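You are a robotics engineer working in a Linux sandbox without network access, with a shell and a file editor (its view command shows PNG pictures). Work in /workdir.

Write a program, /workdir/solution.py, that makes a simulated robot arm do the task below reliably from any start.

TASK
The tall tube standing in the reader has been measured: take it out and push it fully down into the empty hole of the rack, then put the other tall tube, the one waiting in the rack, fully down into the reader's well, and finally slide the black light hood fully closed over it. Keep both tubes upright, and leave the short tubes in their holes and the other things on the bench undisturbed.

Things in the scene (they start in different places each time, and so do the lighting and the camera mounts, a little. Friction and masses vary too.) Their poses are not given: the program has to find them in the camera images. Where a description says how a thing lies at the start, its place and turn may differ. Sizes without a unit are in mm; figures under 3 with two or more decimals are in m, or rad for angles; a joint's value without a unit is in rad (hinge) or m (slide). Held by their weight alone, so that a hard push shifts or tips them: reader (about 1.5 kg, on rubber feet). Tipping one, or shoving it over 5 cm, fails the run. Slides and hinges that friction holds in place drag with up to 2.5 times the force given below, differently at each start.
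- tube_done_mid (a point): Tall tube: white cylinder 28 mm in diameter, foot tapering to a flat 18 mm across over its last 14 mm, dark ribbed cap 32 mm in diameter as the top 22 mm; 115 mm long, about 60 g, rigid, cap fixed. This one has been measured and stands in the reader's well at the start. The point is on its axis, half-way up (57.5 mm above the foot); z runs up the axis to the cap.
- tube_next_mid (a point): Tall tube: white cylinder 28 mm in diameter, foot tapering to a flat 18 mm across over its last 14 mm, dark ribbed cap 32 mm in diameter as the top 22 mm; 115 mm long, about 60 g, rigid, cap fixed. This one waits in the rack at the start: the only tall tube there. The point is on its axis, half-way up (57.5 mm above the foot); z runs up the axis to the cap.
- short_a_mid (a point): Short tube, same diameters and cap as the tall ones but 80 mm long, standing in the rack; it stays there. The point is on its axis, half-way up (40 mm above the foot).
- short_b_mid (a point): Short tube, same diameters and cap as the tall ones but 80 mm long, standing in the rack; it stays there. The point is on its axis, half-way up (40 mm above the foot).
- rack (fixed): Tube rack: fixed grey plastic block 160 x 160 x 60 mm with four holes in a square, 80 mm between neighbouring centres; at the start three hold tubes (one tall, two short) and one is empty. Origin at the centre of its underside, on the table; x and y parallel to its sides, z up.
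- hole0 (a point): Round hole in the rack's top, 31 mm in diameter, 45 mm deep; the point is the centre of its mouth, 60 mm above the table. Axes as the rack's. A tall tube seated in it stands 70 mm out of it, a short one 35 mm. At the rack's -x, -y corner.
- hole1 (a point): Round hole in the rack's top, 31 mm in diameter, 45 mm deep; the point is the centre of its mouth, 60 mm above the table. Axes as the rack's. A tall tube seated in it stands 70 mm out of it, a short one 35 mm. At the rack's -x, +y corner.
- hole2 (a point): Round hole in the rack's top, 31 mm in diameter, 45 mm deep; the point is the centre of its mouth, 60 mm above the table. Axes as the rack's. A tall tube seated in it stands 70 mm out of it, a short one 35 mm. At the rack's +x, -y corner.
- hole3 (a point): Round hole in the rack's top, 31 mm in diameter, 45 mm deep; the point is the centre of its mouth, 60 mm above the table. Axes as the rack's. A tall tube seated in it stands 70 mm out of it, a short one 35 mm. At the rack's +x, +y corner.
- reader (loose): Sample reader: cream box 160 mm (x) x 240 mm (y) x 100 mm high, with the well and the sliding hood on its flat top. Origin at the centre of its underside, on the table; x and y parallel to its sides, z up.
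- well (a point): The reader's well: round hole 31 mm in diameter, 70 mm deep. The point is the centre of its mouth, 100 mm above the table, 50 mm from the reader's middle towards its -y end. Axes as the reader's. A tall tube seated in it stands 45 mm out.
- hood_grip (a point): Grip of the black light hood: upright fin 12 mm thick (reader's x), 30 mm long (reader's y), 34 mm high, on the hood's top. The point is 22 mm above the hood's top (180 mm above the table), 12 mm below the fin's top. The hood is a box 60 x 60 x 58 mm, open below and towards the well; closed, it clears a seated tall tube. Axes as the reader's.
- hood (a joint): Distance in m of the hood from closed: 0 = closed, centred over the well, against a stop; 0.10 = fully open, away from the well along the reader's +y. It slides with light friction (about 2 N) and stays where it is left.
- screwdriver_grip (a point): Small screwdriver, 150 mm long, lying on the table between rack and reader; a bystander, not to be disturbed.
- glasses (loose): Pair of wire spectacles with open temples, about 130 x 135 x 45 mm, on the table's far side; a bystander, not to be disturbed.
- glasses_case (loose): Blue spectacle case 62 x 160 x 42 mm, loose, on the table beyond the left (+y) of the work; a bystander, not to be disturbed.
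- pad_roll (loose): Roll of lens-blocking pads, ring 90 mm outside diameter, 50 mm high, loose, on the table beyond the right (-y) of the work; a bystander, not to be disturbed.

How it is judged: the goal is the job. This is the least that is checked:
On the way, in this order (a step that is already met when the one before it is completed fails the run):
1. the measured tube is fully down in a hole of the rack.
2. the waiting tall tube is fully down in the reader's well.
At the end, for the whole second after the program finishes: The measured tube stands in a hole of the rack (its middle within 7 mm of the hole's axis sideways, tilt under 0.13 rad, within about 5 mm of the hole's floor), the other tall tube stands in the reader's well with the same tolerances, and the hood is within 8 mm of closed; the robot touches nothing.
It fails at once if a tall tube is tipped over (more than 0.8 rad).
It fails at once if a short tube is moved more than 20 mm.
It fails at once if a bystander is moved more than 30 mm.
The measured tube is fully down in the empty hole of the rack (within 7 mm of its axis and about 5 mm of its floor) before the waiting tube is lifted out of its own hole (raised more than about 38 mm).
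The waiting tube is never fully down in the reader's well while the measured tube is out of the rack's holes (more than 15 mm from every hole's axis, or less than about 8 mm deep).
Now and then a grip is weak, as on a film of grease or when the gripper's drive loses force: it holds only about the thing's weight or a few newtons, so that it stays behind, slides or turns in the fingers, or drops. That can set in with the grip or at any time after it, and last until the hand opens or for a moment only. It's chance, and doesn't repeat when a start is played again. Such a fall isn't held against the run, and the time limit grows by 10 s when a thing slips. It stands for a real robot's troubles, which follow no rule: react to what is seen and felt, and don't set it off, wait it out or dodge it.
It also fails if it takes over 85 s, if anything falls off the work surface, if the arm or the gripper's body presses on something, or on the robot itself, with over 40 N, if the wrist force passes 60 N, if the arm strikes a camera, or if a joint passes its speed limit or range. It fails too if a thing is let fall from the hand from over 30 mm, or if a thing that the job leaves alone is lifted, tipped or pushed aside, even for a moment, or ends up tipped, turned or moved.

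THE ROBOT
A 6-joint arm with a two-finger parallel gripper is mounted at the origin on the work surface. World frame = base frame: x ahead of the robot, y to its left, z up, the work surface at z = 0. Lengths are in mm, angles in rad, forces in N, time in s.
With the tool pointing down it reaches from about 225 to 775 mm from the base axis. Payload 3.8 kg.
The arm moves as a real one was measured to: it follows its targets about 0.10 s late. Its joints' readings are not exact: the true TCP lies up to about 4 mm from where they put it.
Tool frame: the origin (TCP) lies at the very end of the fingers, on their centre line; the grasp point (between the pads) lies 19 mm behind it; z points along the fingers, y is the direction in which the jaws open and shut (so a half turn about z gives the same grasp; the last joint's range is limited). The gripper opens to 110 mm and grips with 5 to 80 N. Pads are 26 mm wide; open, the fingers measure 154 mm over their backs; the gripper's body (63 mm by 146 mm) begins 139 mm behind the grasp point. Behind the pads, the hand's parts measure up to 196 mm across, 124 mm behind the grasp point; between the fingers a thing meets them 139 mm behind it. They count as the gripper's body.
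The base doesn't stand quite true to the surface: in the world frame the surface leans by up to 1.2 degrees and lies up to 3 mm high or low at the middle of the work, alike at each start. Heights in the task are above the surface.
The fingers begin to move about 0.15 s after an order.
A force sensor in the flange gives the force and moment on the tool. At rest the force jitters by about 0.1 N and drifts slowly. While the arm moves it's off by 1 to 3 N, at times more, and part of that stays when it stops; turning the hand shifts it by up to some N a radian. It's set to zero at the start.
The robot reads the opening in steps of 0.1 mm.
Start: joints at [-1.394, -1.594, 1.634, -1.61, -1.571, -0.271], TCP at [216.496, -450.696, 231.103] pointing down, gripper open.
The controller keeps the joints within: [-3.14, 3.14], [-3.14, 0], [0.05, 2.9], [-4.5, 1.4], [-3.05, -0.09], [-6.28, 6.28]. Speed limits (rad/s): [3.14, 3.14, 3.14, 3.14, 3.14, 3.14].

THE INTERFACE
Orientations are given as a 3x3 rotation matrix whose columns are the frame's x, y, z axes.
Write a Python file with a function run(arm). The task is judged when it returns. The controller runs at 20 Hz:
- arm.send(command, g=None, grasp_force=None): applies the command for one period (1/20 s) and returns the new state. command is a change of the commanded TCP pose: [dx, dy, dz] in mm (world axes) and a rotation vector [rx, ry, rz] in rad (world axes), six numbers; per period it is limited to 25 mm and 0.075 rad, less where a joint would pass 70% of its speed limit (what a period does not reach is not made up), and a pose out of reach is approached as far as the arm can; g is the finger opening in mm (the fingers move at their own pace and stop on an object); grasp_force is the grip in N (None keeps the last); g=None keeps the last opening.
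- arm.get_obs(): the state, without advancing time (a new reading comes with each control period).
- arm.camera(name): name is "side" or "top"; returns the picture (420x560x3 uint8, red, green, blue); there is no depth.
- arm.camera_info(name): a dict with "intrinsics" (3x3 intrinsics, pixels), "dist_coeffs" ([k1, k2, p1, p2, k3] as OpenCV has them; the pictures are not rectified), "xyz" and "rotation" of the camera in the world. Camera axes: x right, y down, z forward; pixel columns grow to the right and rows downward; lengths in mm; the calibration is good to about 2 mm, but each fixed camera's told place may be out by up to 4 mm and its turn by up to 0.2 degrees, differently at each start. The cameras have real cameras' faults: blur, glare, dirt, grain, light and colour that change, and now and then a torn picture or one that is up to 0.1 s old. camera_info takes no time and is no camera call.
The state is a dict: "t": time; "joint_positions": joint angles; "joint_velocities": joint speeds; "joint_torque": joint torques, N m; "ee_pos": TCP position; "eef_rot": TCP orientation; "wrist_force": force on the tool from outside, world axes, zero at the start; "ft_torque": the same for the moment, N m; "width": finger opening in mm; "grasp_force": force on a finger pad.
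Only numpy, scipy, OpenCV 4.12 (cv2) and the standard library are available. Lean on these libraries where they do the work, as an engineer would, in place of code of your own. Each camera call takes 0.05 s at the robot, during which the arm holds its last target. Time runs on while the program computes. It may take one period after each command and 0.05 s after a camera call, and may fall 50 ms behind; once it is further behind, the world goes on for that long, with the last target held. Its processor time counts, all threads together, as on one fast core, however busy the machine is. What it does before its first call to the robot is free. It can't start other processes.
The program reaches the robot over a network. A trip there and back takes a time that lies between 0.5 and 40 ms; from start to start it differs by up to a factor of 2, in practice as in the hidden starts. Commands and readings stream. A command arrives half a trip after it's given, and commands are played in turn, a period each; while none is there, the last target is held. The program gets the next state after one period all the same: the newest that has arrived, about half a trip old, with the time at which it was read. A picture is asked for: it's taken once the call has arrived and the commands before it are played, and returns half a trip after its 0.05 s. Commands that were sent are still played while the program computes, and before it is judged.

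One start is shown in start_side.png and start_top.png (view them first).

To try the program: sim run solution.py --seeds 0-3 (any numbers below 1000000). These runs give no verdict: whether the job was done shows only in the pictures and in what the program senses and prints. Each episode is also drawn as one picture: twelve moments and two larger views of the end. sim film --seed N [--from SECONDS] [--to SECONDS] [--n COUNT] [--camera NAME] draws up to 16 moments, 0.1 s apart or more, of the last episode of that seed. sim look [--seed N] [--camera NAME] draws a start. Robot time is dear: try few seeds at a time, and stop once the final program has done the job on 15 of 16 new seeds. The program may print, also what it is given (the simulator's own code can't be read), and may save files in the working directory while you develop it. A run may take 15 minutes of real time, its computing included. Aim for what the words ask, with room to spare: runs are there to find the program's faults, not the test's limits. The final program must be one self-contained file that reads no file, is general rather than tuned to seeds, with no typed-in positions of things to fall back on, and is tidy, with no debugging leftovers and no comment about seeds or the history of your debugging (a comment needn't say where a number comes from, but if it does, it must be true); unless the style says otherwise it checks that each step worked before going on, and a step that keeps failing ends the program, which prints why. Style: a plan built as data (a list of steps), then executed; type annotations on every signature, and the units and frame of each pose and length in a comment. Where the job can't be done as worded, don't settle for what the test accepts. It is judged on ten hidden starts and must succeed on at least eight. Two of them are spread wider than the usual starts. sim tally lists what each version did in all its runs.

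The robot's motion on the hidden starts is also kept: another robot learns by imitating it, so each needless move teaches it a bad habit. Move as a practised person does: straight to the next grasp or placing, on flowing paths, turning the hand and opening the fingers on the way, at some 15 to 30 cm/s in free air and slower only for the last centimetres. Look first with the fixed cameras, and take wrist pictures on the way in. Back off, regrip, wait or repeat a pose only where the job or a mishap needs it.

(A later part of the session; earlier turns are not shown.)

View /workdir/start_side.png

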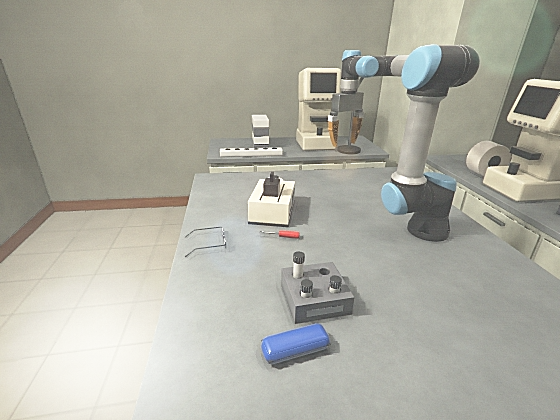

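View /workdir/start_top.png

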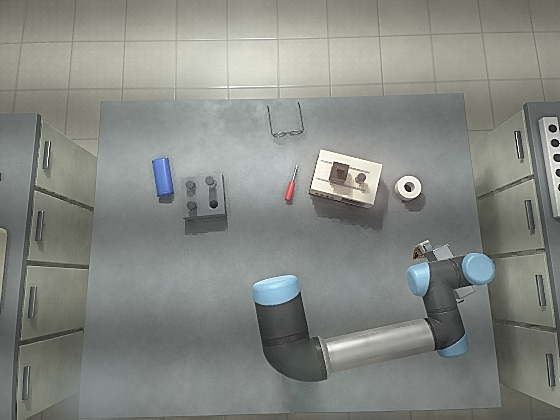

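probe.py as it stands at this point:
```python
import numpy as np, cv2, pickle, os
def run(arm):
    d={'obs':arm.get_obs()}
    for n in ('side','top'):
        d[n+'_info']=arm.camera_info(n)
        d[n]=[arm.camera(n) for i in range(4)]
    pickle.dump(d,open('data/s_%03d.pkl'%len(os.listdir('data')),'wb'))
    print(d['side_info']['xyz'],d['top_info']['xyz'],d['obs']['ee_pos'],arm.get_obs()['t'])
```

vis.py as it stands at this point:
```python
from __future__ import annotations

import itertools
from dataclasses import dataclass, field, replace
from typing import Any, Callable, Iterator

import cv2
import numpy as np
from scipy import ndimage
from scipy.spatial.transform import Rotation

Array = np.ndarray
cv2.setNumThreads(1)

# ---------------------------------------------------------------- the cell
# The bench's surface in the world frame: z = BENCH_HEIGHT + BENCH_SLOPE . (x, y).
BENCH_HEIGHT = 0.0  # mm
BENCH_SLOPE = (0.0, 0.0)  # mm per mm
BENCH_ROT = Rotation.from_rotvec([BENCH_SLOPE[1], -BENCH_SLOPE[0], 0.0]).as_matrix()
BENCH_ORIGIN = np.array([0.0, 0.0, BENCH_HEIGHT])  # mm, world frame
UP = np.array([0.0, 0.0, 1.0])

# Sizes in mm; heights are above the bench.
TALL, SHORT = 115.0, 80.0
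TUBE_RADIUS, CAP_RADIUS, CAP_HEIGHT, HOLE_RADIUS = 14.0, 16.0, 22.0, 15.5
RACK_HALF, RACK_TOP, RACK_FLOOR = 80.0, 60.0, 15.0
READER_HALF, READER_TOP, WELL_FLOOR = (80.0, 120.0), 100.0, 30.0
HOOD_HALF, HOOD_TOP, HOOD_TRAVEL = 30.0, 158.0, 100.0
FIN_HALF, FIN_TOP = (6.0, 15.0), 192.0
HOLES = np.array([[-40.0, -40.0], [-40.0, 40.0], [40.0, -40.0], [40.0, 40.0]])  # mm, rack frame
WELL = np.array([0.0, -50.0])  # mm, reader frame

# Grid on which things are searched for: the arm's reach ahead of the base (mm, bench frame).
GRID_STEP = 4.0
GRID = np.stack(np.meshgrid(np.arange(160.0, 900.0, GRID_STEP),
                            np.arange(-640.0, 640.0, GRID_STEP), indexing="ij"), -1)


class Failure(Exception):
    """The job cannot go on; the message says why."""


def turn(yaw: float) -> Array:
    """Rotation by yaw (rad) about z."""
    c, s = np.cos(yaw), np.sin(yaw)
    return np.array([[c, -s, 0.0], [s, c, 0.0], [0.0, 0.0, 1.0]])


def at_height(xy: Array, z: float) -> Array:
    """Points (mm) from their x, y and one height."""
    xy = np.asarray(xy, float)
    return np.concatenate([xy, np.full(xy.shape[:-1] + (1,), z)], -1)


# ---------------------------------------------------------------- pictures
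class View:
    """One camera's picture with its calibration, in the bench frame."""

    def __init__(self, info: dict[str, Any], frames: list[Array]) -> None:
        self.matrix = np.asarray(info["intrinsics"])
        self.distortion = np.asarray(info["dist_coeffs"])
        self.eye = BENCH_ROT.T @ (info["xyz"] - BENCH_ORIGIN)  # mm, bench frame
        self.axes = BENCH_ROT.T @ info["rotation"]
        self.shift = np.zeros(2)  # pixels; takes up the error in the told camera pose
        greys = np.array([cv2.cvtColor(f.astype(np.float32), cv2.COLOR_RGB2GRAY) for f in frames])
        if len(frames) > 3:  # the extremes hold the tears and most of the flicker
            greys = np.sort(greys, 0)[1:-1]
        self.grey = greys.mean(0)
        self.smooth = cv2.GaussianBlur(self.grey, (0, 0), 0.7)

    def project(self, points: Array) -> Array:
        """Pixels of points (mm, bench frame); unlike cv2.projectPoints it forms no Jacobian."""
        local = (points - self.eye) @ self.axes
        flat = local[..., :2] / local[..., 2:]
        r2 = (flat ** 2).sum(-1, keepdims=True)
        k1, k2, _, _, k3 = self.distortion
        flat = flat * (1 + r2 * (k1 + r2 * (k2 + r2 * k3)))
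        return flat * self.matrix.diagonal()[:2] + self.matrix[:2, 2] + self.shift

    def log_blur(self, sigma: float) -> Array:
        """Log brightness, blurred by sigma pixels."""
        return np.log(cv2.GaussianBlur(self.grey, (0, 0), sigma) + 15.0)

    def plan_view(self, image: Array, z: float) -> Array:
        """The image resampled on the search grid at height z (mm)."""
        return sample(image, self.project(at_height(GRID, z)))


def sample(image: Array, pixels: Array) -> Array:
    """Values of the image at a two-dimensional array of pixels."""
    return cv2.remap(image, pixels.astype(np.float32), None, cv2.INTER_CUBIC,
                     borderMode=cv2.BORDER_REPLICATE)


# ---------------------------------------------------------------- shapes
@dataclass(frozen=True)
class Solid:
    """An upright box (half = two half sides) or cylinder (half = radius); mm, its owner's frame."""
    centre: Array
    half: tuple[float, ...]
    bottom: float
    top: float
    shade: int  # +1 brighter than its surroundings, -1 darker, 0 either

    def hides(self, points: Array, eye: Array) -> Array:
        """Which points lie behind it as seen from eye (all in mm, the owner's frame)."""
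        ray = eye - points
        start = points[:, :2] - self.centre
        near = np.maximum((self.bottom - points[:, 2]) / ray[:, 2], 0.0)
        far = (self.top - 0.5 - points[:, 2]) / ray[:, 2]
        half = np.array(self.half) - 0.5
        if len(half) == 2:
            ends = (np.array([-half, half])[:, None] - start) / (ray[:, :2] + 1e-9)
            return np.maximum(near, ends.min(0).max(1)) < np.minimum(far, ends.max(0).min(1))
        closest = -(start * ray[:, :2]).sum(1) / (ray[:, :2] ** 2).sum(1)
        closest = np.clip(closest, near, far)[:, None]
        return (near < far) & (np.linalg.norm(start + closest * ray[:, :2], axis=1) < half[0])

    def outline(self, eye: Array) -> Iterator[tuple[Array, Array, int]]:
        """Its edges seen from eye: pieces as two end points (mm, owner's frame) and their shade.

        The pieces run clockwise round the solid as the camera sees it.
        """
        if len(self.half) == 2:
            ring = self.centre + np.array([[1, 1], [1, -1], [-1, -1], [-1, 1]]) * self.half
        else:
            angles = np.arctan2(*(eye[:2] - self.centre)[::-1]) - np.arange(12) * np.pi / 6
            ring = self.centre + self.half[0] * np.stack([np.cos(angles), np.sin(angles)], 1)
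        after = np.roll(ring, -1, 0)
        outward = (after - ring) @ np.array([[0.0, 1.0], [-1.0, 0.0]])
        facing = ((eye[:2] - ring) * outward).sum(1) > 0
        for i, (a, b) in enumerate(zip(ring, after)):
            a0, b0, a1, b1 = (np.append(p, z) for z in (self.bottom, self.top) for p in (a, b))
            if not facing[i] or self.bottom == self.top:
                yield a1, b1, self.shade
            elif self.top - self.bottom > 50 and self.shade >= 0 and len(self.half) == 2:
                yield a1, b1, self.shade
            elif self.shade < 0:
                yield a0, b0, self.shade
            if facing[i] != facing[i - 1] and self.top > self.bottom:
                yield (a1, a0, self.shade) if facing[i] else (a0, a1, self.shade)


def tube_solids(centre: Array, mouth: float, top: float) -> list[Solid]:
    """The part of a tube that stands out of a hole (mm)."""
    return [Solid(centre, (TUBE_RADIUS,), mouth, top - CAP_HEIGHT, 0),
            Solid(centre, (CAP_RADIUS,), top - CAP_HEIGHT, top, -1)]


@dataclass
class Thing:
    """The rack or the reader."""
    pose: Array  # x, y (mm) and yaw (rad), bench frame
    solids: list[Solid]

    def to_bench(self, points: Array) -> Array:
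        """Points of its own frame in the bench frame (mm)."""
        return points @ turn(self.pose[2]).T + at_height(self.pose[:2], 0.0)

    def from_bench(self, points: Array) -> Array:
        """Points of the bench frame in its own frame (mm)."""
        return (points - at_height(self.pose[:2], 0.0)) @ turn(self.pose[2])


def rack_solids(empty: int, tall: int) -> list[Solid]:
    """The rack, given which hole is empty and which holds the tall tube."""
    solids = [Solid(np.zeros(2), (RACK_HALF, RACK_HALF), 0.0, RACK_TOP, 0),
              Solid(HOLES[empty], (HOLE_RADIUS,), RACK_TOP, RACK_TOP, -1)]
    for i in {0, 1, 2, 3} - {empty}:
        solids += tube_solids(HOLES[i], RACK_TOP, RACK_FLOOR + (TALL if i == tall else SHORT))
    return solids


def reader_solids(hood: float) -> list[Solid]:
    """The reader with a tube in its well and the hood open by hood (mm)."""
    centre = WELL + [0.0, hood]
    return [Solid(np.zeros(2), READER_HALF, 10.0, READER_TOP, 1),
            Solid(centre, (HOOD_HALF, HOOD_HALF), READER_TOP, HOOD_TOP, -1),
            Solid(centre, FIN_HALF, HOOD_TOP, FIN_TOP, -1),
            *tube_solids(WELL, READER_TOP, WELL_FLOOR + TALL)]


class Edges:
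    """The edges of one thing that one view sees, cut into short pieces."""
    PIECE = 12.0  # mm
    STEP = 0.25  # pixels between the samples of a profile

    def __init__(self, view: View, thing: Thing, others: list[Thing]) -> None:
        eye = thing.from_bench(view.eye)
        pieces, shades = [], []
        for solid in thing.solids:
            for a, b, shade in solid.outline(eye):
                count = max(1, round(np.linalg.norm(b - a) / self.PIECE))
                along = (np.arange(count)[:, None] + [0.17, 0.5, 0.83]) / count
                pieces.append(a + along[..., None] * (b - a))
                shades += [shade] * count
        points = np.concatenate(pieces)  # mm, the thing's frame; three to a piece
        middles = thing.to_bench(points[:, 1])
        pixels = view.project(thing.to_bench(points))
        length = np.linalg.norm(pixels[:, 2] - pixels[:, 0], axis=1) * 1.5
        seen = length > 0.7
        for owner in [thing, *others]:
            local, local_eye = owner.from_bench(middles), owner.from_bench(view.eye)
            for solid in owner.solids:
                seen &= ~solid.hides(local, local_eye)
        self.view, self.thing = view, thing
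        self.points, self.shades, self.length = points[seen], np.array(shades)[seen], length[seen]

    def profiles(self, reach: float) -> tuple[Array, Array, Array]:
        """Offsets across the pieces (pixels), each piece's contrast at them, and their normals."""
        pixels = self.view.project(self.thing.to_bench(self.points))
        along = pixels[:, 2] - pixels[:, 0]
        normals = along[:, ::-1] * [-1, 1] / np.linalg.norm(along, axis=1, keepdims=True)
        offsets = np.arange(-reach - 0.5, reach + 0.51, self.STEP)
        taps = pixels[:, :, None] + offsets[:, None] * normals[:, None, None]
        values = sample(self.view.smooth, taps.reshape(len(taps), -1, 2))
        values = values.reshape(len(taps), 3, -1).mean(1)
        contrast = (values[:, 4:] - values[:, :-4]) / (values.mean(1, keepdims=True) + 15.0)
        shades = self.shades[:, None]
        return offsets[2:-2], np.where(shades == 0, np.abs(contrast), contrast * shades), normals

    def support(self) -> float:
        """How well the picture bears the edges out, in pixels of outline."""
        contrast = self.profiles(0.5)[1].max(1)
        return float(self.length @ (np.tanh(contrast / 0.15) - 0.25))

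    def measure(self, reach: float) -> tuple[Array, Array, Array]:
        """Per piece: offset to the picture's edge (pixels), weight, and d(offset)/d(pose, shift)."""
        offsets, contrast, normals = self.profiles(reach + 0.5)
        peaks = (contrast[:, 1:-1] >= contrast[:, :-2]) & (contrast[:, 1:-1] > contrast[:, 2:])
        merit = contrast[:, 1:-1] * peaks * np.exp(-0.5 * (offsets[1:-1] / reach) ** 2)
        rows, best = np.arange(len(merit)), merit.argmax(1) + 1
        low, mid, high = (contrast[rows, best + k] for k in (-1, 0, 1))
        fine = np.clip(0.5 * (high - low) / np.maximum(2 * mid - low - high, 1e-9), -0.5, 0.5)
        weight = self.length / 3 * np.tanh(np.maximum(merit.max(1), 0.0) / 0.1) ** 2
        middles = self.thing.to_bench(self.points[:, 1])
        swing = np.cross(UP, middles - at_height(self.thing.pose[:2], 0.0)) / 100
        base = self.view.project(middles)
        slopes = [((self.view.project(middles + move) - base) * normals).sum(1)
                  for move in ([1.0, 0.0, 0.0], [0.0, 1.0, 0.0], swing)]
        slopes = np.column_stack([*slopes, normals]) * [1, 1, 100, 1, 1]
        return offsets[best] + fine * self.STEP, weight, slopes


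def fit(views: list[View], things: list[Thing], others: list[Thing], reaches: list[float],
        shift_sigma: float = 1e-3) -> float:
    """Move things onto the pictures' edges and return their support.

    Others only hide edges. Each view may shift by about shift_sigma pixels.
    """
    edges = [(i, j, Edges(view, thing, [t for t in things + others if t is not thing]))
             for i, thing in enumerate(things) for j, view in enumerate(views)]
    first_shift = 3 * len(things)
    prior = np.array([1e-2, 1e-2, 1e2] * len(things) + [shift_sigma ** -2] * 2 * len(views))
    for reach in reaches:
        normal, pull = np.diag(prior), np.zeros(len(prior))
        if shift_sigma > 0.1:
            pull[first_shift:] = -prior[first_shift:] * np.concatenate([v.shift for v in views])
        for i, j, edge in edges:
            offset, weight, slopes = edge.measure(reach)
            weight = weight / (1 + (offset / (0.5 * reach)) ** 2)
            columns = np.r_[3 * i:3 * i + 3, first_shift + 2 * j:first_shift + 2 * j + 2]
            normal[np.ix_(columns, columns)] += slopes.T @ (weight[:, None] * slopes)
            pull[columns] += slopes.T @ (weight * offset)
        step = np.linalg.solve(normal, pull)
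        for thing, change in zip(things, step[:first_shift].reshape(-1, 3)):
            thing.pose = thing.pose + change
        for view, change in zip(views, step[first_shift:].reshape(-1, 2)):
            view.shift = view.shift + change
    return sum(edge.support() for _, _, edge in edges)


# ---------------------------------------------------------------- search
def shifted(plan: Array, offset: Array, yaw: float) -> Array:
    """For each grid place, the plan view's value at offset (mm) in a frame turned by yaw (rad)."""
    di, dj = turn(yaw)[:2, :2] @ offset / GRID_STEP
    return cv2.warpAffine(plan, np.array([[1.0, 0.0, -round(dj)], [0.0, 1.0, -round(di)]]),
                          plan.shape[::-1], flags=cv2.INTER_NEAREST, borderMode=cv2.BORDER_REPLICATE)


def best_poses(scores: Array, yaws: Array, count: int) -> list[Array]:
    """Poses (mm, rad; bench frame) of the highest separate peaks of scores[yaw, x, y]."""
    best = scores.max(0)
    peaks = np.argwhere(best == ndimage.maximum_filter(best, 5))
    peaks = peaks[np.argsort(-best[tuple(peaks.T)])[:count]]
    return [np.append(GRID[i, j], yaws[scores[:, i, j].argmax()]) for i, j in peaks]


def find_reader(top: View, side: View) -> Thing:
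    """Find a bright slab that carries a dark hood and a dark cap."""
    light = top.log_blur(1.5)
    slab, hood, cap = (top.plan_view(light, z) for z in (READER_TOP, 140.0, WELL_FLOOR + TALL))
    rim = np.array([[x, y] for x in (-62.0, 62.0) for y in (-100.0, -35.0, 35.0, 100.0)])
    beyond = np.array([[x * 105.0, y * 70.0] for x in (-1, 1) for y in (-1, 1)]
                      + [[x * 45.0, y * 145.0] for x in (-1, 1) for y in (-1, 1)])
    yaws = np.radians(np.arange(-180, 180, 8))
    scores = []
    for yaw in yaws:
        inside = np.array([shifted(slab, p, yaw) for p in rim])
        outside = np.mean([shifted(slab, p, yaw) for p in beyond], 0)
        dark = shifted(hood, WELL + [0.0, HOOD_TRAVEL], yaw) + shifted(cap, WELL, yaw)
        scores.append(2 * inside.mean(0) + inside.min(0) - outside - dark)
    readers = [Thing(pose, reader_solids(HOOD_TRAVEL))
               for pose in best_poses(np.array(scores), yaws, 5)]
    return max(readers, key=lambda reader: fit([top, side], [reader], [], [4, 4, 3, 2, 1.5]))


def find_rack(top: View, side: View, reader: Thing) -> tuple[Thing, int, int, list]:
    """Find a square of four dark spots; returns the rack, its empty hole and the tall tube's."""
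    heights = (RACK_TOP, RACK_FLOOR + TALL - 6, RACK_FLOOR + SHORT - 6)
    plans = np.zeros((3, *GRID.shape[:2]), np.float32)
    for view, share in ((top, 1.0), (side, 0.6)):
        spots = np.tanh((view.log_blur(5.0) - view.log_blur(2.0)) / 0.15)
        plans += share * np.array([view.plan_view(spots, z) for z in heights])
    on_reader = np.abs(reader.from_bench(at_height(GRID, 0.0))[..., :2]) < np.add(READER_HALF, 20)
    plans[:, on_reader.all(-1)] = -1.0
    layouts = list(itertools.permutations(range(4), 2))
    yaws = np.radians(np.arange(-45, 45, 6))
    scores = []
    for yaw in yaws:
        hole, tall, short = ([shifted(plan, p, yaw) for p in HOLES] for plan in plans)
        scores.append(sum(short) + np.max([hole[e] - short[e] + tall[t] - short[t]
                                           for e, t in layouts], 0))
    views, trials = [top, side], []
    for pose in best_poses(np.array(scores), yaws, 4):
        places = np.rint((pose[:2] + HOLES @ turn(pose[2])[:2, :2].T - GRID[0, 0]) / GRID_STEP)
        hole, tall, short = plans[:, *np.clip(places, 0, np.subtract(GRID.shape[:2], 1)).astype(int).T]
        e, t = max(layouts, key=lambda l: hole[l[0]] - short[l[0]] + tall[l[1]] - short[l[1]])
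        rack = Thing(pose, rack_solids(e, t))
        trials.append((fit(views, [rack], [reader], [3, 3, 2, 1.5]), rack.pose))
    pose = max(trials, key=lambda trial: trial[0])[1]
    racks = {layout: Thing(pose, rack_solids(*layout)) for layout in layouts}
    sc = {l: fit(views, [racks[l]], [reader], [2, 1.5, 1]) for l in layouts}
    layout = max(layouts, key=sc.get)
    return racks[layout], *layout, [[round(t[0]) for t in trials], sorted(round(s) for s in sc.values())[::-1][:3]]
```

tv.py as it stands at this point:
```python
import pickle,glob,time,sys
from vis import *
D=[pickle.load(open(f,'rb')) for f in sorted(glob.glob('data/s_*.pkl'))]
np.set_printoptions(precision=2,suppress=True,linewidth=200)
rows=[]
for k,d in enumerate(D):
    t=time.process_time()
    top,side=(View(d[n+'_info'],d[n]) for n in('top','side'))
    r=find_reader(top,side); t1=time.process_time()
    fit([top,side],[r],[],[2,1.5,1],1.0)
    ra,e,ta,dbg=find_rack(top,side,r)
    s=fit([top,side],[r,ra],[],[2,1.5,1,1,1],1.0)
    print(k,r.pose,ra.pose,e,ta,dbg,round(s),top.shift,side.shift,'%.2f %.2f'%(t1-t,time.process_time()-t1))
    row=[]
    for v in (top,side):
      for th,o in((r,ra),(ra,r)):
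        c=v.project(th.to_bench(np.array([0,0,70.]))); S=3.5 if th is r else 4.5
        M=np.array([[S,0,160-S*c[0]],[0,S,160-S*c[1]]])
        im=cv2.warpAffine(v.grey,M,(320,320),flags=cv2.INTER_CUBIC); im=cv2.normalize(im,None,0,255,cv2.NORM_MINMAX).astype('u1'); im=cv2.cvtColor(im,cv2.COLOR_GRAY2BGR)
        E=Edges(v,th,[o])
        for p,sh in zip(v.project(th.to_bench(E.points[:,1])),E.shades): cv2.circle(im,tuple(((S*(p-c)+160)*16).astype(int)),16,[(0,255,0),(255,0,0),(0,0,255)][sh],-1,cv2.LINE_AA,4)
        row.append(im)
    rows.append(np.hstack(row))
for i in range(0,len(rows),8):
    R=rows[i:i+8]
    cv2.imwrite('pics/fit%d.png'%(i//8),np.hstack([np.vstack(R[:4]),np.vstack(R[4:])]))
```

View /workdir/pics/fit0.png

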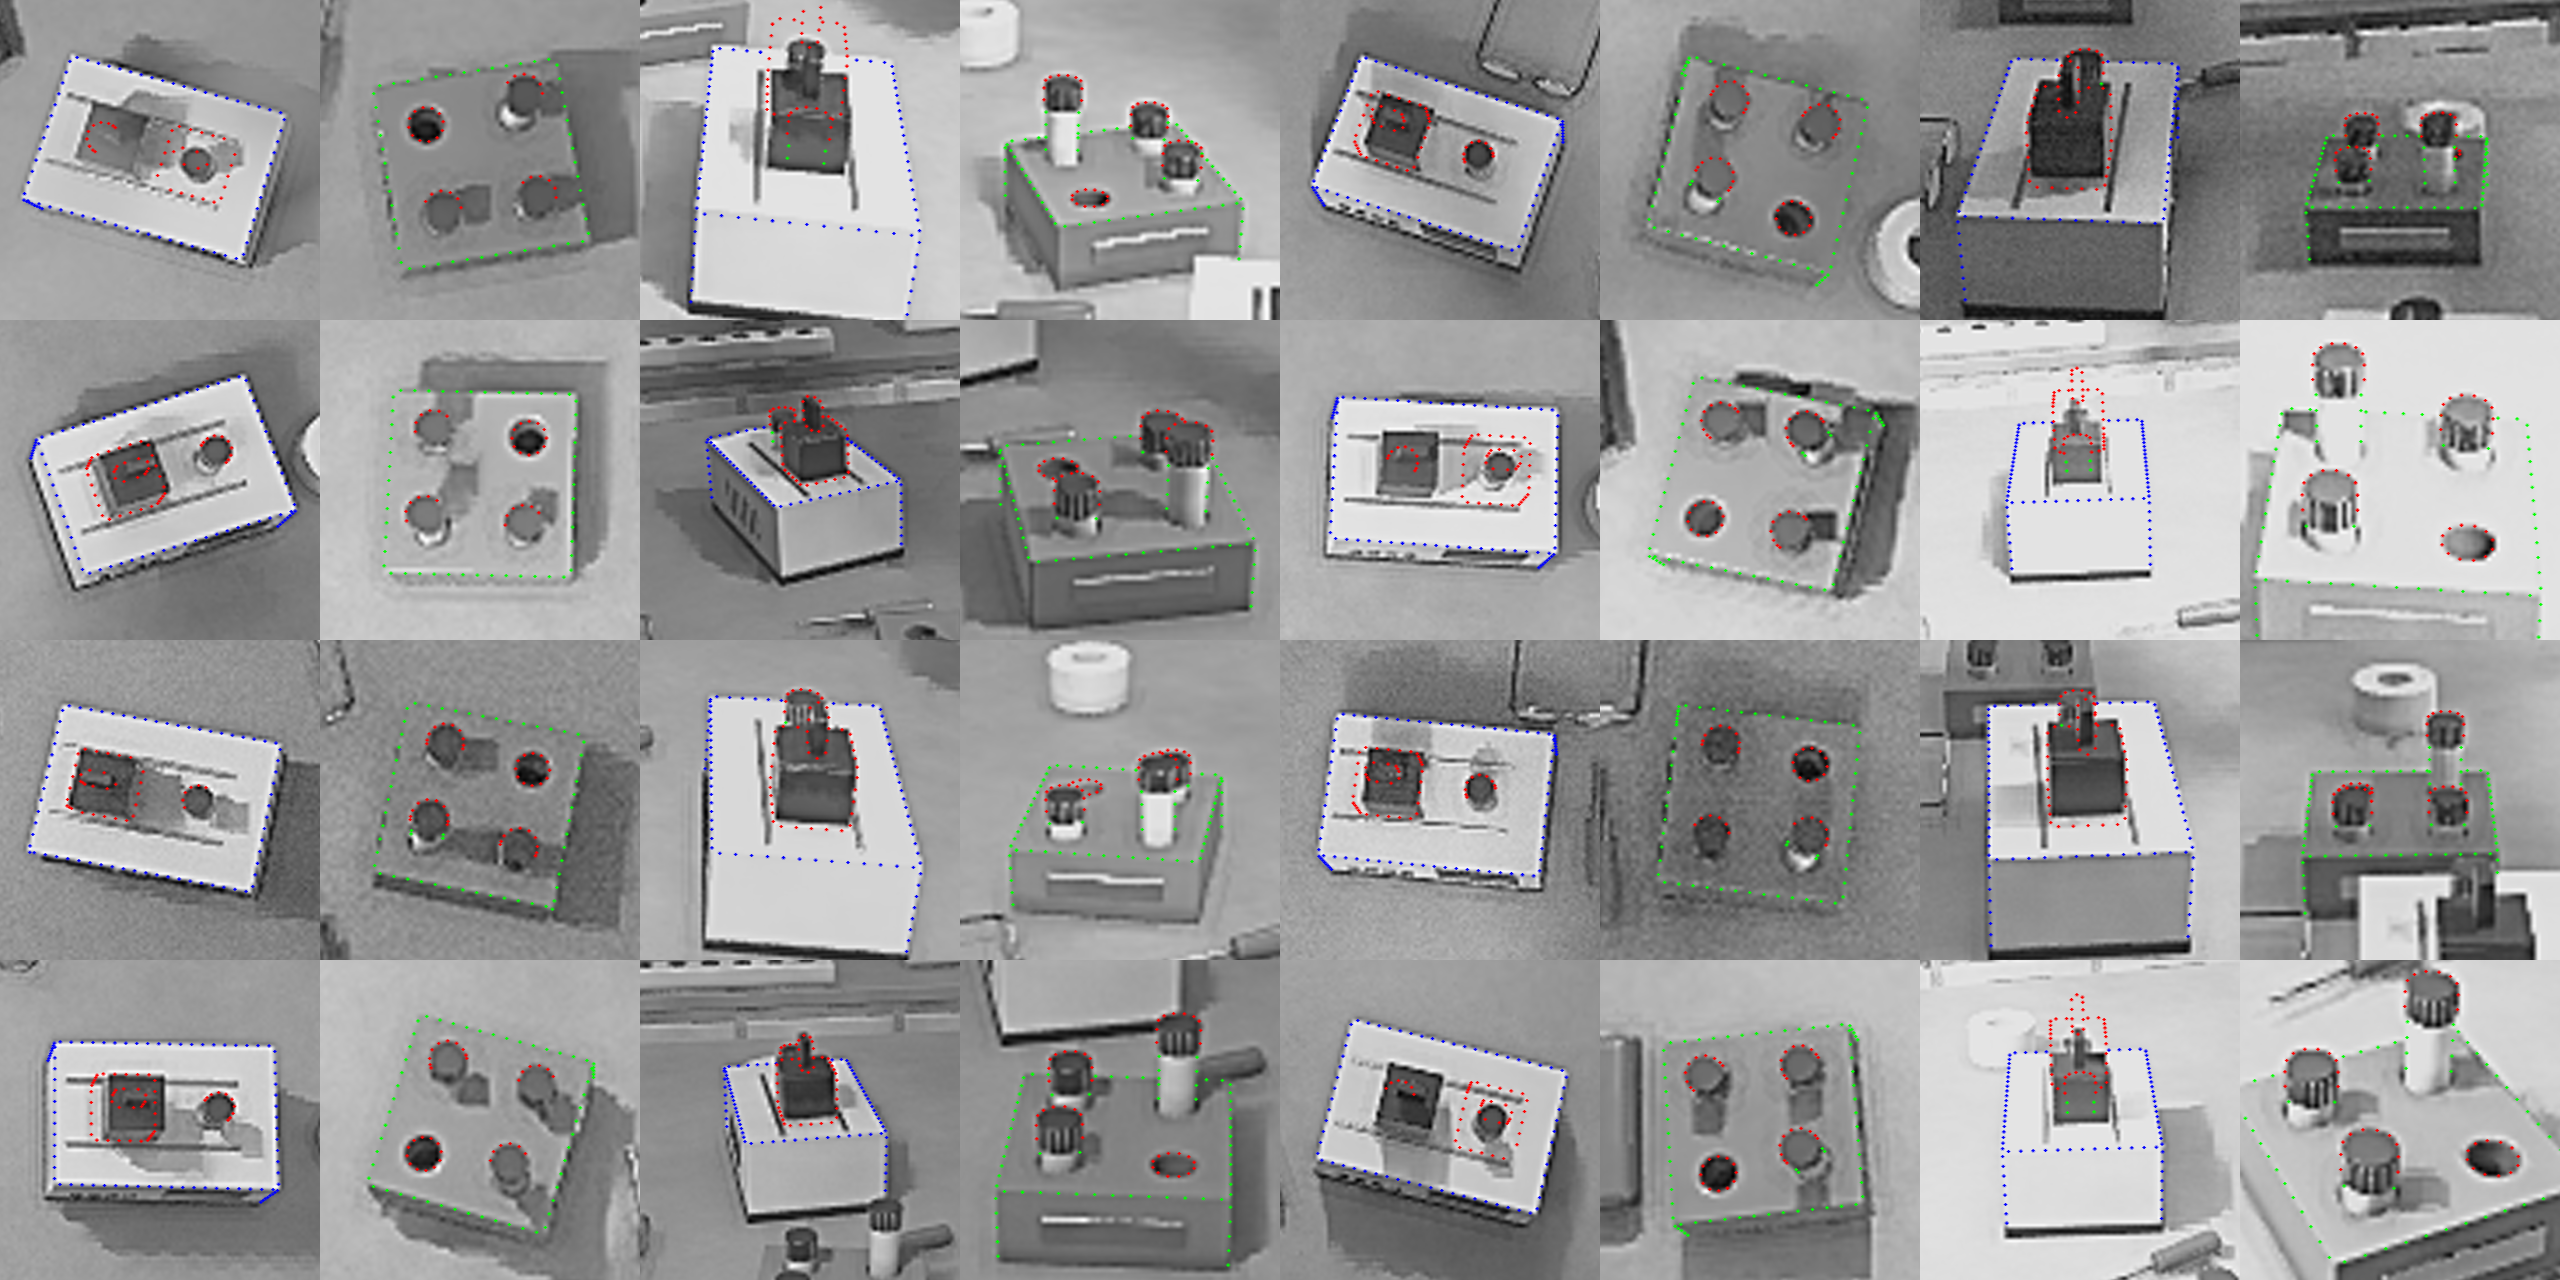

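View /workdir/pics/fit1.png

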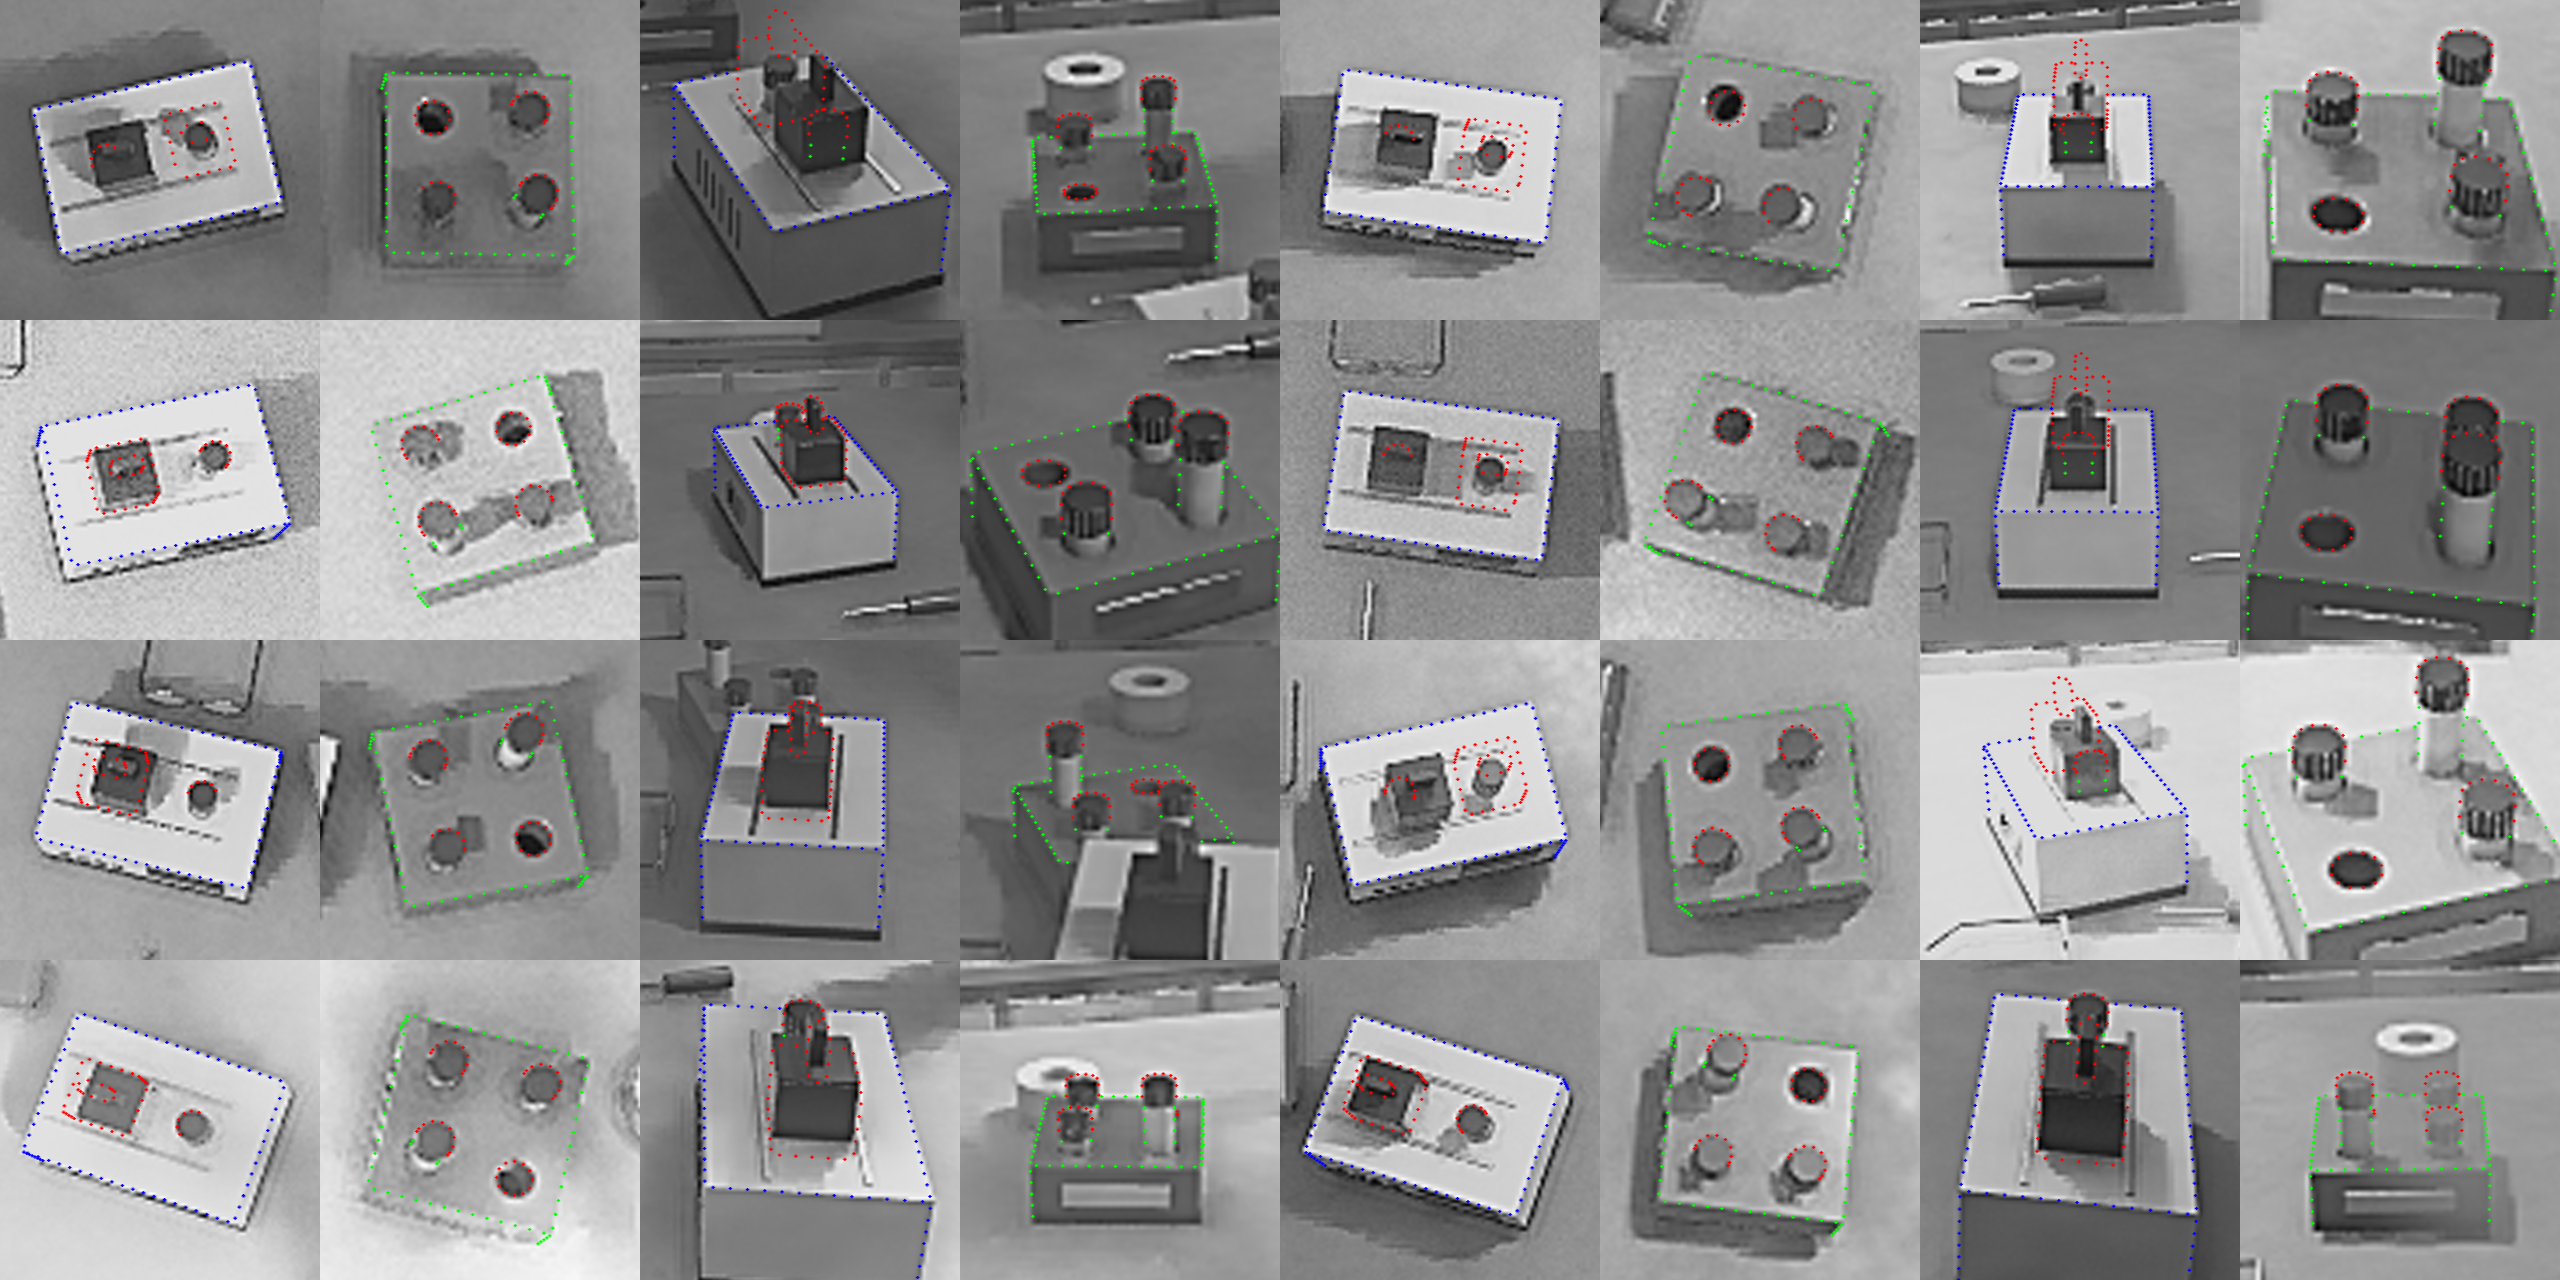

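```bash
cd /workdir; python3 - <<'E'
s=open('vis.py').read()
a=s.index('    readers = [Thing(pose, reader_solids(HOOD_TRAVEL))'); b=s.index('def find_rack')
s=s[:a]+'''    views = [top, side]
    slabs = [Thing(pose, reader_solids(0.0)[:1]) for pose in best_poses(np.array(scores), yaws, 6)]
    pose = max(slabs, key=lambda thing: fit(views, [thing], [], [5, 4, 3, 2, 1.5])).pose
    trials = [(Thing(pose + [0.0, 0.0, flip], reader_solids(opening)), opening)
              for flip in (0.0, np.pi) for opening in np.arange(52.0, HOOD_TRAVEL + 1, 4.0)]
    return max(trials, key=lambda trial: fit(views, [trial[0]], [], []))


'''+s[b:]
s=s.replace("def find_reader(top: View, side: View) -> Thing:","def find_reader(top: View, side: View) -> tuple[Thing, float]:")
s=s.replace("WELL + [0.0, HOOD_TRAVEL], yaw)","WELL + [0.0, 0.85 * HOOD_TRAVEL], yaw)")
s=s.replace("yield (a1, a0, self.shade) if facing[i] else (a0, a1, self.shade)","yield *((a1, a0) if facing[i] else (a0, a1)), min(self.shade, 0)")
s=s.replace('''        scores.append(sum(short) + np.max([hole[e] - short[e] + tall[t] - short[t]
                                           for e, t in layouts], 0))''','''        weakest = np.max([hole, tall, short], 0).min(0)
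        scores.append(sum(short) + 2 * weakest + np.max(
            [hole[e] - short[e] + tall[t] - short[t] for e, t in layouts], 0))''')
s=s.replace("yaws, 4):","yaws, 8):")
open('vis.py','w').write(s)
s=open('tv.py').read()
s=s.replace("r=find_reader","r,hood=find_reader").replace("print(k,r.pose","print(k,hood,r.pose")
open('tv.py','w').write(s)
E
for s in $(seq 16 47); do sim run probe.py --seeds $s >/dev/null; done
OMP_NUM_THREADS=1 python3 tv.py
```

```text
0 84.0 [437.25 270.2   -0.29] [490.59 -86.45   0.14] 3 2 [[230, 25, 31, 28, 59, -14, 13, -9], [232, 179, 178]] 609 [-0.51 -0.97] [0.08 1.11] 0.30 0.27
1 92.0 [ 573.58 -285.84    0.27] [469.33 129.    -0.06] 2 1 [[236, 26, -3, 44, 36, 31, 11, 14], [236, 195, 194]] 576 [-1.53  0.65] [-0.82  0.64] 0.26 0.27
2 100.0 [398.63 243.54  -0.25] [ 635.25 -108.45   -0.27] 2 1 [[188, 20, 40, 3, 33, -20, 40, 41], [185, 146, 131]] 603 [ 0.64 -0.13] [-0.17  1.25] 0.25 0.28
3 84.0 [ 570.43 -242.66    0.04] [575.82 131.12  -0.21] 1 0 [[260, 116, 45, 58, 26, 27, -17, 21], [265, 209, 208]] 594 [ 0.11 -0.47] [-0.06  0.6 ] 0.26 0.28
4 92.0 [653.46 176.89  -0.26] [ 607.08 -276.29   -0.2 ] 0 1 [[171, 41, 19, 24, 27, -19, 8, 10], [191, 170, 155]] 611 [-0.42  0.26] [-1.21  1.97] 0.26 0.29
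5 92.0 [ 563.2  -250.12   -0.15] [526.17 336.19  -0.27] 1 2 [[255, 251, 24, 17, 3, 12, -34, -17], [253, 199, 195]] 522 [-0.52 -0.35] [-0.95  0.78] 0.25 0.28
6 92.0 [592.01 177.53  -0.08] [ 613.04 -130.33   -0.1 ] 2 0 [[233, 49, 12, 48, 32, -15, 8, -45], [232, 181, 181]] 668 [-0.11  0.08] [-0.19  1.05] 0.25 0.27
7 88.0 [508.31 -94.55  -0.17] [506.9  352.91   0.19] 1 0 [[302, 21, 25, 29, 67, 57, -32, -3], [304, 246, 242]] 596 [-0.37  0.01] [-0.29  0.62] 0.24 0.27
8 84.0 [493.53 186.97   0.17] [ 556.45 -209.6    -0.07] 3 0 [[259, 39, 46, 46, -16, -10, 4, 9], [258, 211, 207]] 705 [-1.44 -0.88] [-0.4   0.44] 0.24 0.28
9 100.0 [ 567.89 -233.4     0.16] [623.23 232.77   0.26] 2 1 [[263, 17, 88, -1, 29, 19, -4, 12], [262, 202, 201]] 525 [-0.34 -0.84] [-0.67  2.29] 0.25 0.29
10 88.0 [595.89  90.74  -0.21] [ 605.58 -169.25    0.2 ] 0 2 [[211, 35, 18, 15, 38, 16, -49, 34], [219, 170, 168]] 627 [-0.29 -0.21] [-0.38  1.66] 0.26 0.29
11 84.0 [406.75 320.78   6.  ] [ 536.87 -288.89   -0.22] 0 1 [[137, 41, 48, -38, -21, -84, -22, -33], [131, 116, 111]] 521 [-1.72  0.62] [-1.27  0.77] 0.25 0.28
12 92.0 [ 524.06 -135.39   -0.2 ] [433.4  350.15  -0.22] 3 0 [[46, 294, 41, 59, 60, 10, 51, -21], [275, 242, 238]] 641 [-0.94 -0.39] [-1.04  0.44] 0.25 0.28
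13 96.0 [587.19 -70.51  -0.15] [531.24 345.22  -0.29] 3 1 [[122, 323, 31, 12, 64, 85, 9, 21], [319, 277, 273]] 721 [-1.04 -1.41] [-0.21  0.42] 0.25 0.28
14 76.0 [ 654.32 -125.51    0.21] [573.22 314.78   0.13] 3 0 [[285, 45, 32, 3, 17, 7, -8, 21], [282, 232, 229]] 551 [-1.5   0.22] [-0.57  0.81] 0.25 0.29
15 96.0 [520.31 347.25  -0.27] [ 616.16 -223.06   -0.1 ] 2 3 [[57, 38, 179, 26, 14, 47, 30, 15], [191, 180, 176]] 713 [-1.13 -0.45] [0.06 0.84] 0.25 0.29
16 84.0 [ 430.89 -138.41   -0.1 ] [535.49 259.42   0.21] 1 0 [[268, 41, 51, 21, 52, -3, 45, 57], [265, 240, 231]] 576 [-0.72  0.15] [-0.98  0.77] 0.27 0.31
17 84.0 [581.59 197.65  -0.08] [ 494.86 -132.98    0.07] 3 0 [[238, 18, 65, -1, 2, 49, -51, 8], [239, 192, 189]] 600 [-0.35  0.86] [-0.88 -0.19] 0.27 0.29
18 84.0 [ 458.02 -316.37   -0.26] [575.2  188.95   0.04] 2 3 [[239, 2, 31, 33, -9, -7, 12, 11], [239, 198, 194]] 463 [-0.33 -0.1 ] [-0.39  1.53] 0.26 0.28
19 88.0 [ 587.9  -276.67    6.02] [504.97 242.18   0.02] 0 2 [[288, 35, 54, 43, 35, 33, 42, -8], [278, 249, 242]] 605 [-1.23  0.  ] [-0.65  0.26] 0.27 0.29
20 88.0 [ 469.2  -361.31    0.01] [463.14 217.1    0.29] 3 1 [[277, 25, 21, 29, 37, 0, 24, 78], [276, 255, 241]] 581 [-0.49  0.4 ] [-0.71  1.15] 0.27 0.30
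21 88.0 [582.31 102.62  -0.25] [ 558.37 -211.98   -0.24] 3 2 [[244, 48, 38, 19, 27, -3, -11, 60], [244, 202, 195]] 620 [-0.92 -1.01] [0.53 1.14] 0.26 0.29
22 88.0 [ 450.68 -132.19    0.09] [594.21 289.56   0.2 ] 0 2 [[142, 13, 38, 49, 6, 43, 33, 1], [242, 186, 175]] 634 [-0.93 -0.98] [-0.51  1.06] 0.28 0.29
23 100.0 [447.97 204.43  -0.23] [513.62 -67.52  -0.17] 0 3 [[196, -2, 18, 21, 16, 20, 45, 44], [201, 174, 162]] 640 [ 0.05 -0.37] [-0.07  0.63] 0.27 0.28
24 88.0 [ 487.02 -300.22    0.  ] [558.97 276.05  -0.25] 1 2 [[238, 46, 10, 25, 16, -3, 38, 4], [218, 172, 171]] 592 [-2.48  0.35] [-1.21  0.27] 0.26 0.28
25 96.0 [502.88  76.64  -0.08] [ 581.4  -240.68    0.17] 3 1 [[217, 62, 56, 71, 50, -4, 75, 10], [218, 187, 181]] 611 [-0.51  0.32] [-0.22  0.98] 0.27 0.30
26 76.0 [458.38 244.68   0.13] [ 545.67 -191.59   -0.21] 2 3 [[168, -2, -13, 23, 6, -30, -38, -47], [164, 146, 134]] 477 [-0.09  0.79] [-1.45  1.23] 0.27 0.29
27 96.0 [ 483.94 -277.01    6.18] [575.07 291.04  -0.18] 3 0 [[311, 22, 69, 41, 10, 27, -14, -12], [311, 254, 251]] 688 [ 0.14 -1.56] [0.26 1.63] 0.26 0.29
28 96.0 [449.86 282.3    6.  ] [ 507.91 -217.48    0.27] 1 3 [[208, 32, 16, 26, 62, 49, 24, 40], [205, 173, 172]] 696 [-1.6  -0.15] [-0.39  1.28] 0.25 0.30
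29 100.0 [484.23 198.91  -0.14] [ 587.38 -136.48   -0.07] 0 1 [[146, 40, 3, -55, 12, 4, 1, 12], [186, 152, 150]] 575 [-0.27 -0.09] [0.14 1.33] 0.27 0.28
30 84.0 [607.61 269.04   0.06] [ 525.29 -203.69   -0.24] 3 2 [[168, 44, 66, 66, 51, 52, 33, 20], [194, 175, 170]] 645 [-0.82  1.21] [-0.84  0.27] 0.26 0.28
31 88.0 [ 511.2  -305.91   -0.02] [548.76 200.67  -0.19] 0 3 [[215, 28, 4, 18, 14, -5, 9, -49], [204, 167, 164]] 446 [-0.19 -0.19] [0.52 0.14] 0.27 0.30
32 80.0 [ 454.45 -191.91   -0.11] [447.7  149.79   0.1 ] 1 2 [[267, 35, 68, 92, 8, 9, -13, 12], [268, 226, 214]] 594 [-1.37  0.46] [-0.69  0.27] 0.27 0.28
33 92.0 [ 429.53 -325.7     6.13] [428.56 270.92   0.02] 1 3 [[284, 22, 24, 31, 10, -37, 1, 17], [284, 237, 236]] 610 [-0.64 -0.63] [-0.29  1.64] 0.25 0.29
34 80.0 [484.36 334.72   0.09] [ 555.38 -268.58    0.24] 3 2 [[251, 55, 23, 23, -10, 54, 62, 43], [249, 213, 210]] 726 [-0.38 -0.92] [0.31 1.05] 0.27 0.30
35 96.0 [ 570.09 -324.28    0.27] [424.68 210.     0.24] 3 1 [[280, 28, -31, 1, -14, 9, 23, -9], [276, 234, 230]] 604 [-0.74 -0.45] [-0.07  1.65] 0.26 0.28
36 88.0 [546.21 151.28  -0.06] [ 536.9  -203.27    0.22] 3 0 [[223, 8, 27, -8, 69, 36, -18, -4], [220, 176, 169]] 664 [-1.16 -0.13] [-0.42  0.7 ] 0.26 0.29
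37 72.0 [ 577.82 -156.34    0.12] [485.18 128.88  -0.26] 1 2 [[273, 112, 16, 20, 26, 18, 39, 10], [273, 224, 220]] 573 [-0.32 -0.16] [-0.22  0.54] 0.26 0.29
38 92.0 [448.54  84.32   0.08] [ 487.47 -313.9    -0.01] 1 0 [[220, 40, 28, 62, 16, -2, -34, 65], [219, 182, 180]] 598 [-0.57 -0.71] [0.36 1.22] 0.27 0.29
39 96.0 [ 646.6  -135.16    6.16] [575.17 145.32  -0.16] 0 2 [[51, 19, 32, 48, 45, 8, 8, 195], [200, 164, 162]] 570 [-0.14  0.12] [-0.48  0.57] 0.26 0.28
40 88.0 [ 562.62 -257.85    6.01] [536.59 194.75  -0.1 ] 0 3 [[282, 77, -6, 17, 1, 57, 11, 29], [281, 239, 223]] 650 [0.14 0.98] [-0.83  0.8 ] 0.27 0.30
41 84.0 [531.3  204.98   0.19] [ 501.76 -244.84    0.05] 2 1 [[208, 24, -22, 6, 22, 4, -29, -1], [204, 169, 169]] 499 [-0.81 -0.36] [-0.76 -0.28] 0.28 0.28
42 80.0 [593.64 112.57   0.12] [ 504.77 -262.89    0.16] 2 3 [[162, 46, 36, 25, 4, -21, 33, 38], [190, 163, 152]] 552 [-0.93 -0.32] [-0.38  1.12] 0.26 0.30
43 80.0 [435.63 253.95   0.2 ] [ 475.56 -280.49   -0.14] 3 2 [[235, 27, 37, 6, -1, 58, -13, 13], [231, 199, 193]] 626 [-0.7  -0.21] [-0.08  0.87] 0.28 0.28
44 88.0 [545.65 169.41   0.28] [ 542.73 -211.68   -0.1 ] 0 2 [[176, 16, 57, 0, -35, 6, -3, 3], [173, 123, 116]] 498 [-0.78 -0.43] [-0.06  0.14] 0.27 0.31
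45 88.0 [607.12 162.85   0.19] [ 495.5  -102.63    0.06] 1 2 [[213, 33, 10, 35, 8, -5, 50, 21], [212, 170, 170]] 626 [-0.12 -1.13] [0.36 1.39] 0.28 0.32
46 92.0 [500.36 187.7    0.07] [ 468.71 -248.66    0.16] 2 3 [[205, 34, 18, -22, 13, 36, 51, 4], [205, 153, 152]] 638 [-1.06 -0.3 ] [-0.22  1.28] 0.28 0.31
47 96.0 [529.6  133.95  -0.24] [ 563.55 -168.21    0.21] 1 2 [[215, 19, 10, 7, 61, -32, 24, -4], [218, 170, 167]] 650 [-0.87 -1.14] [0.75 1.61] 0.29 0.32
```

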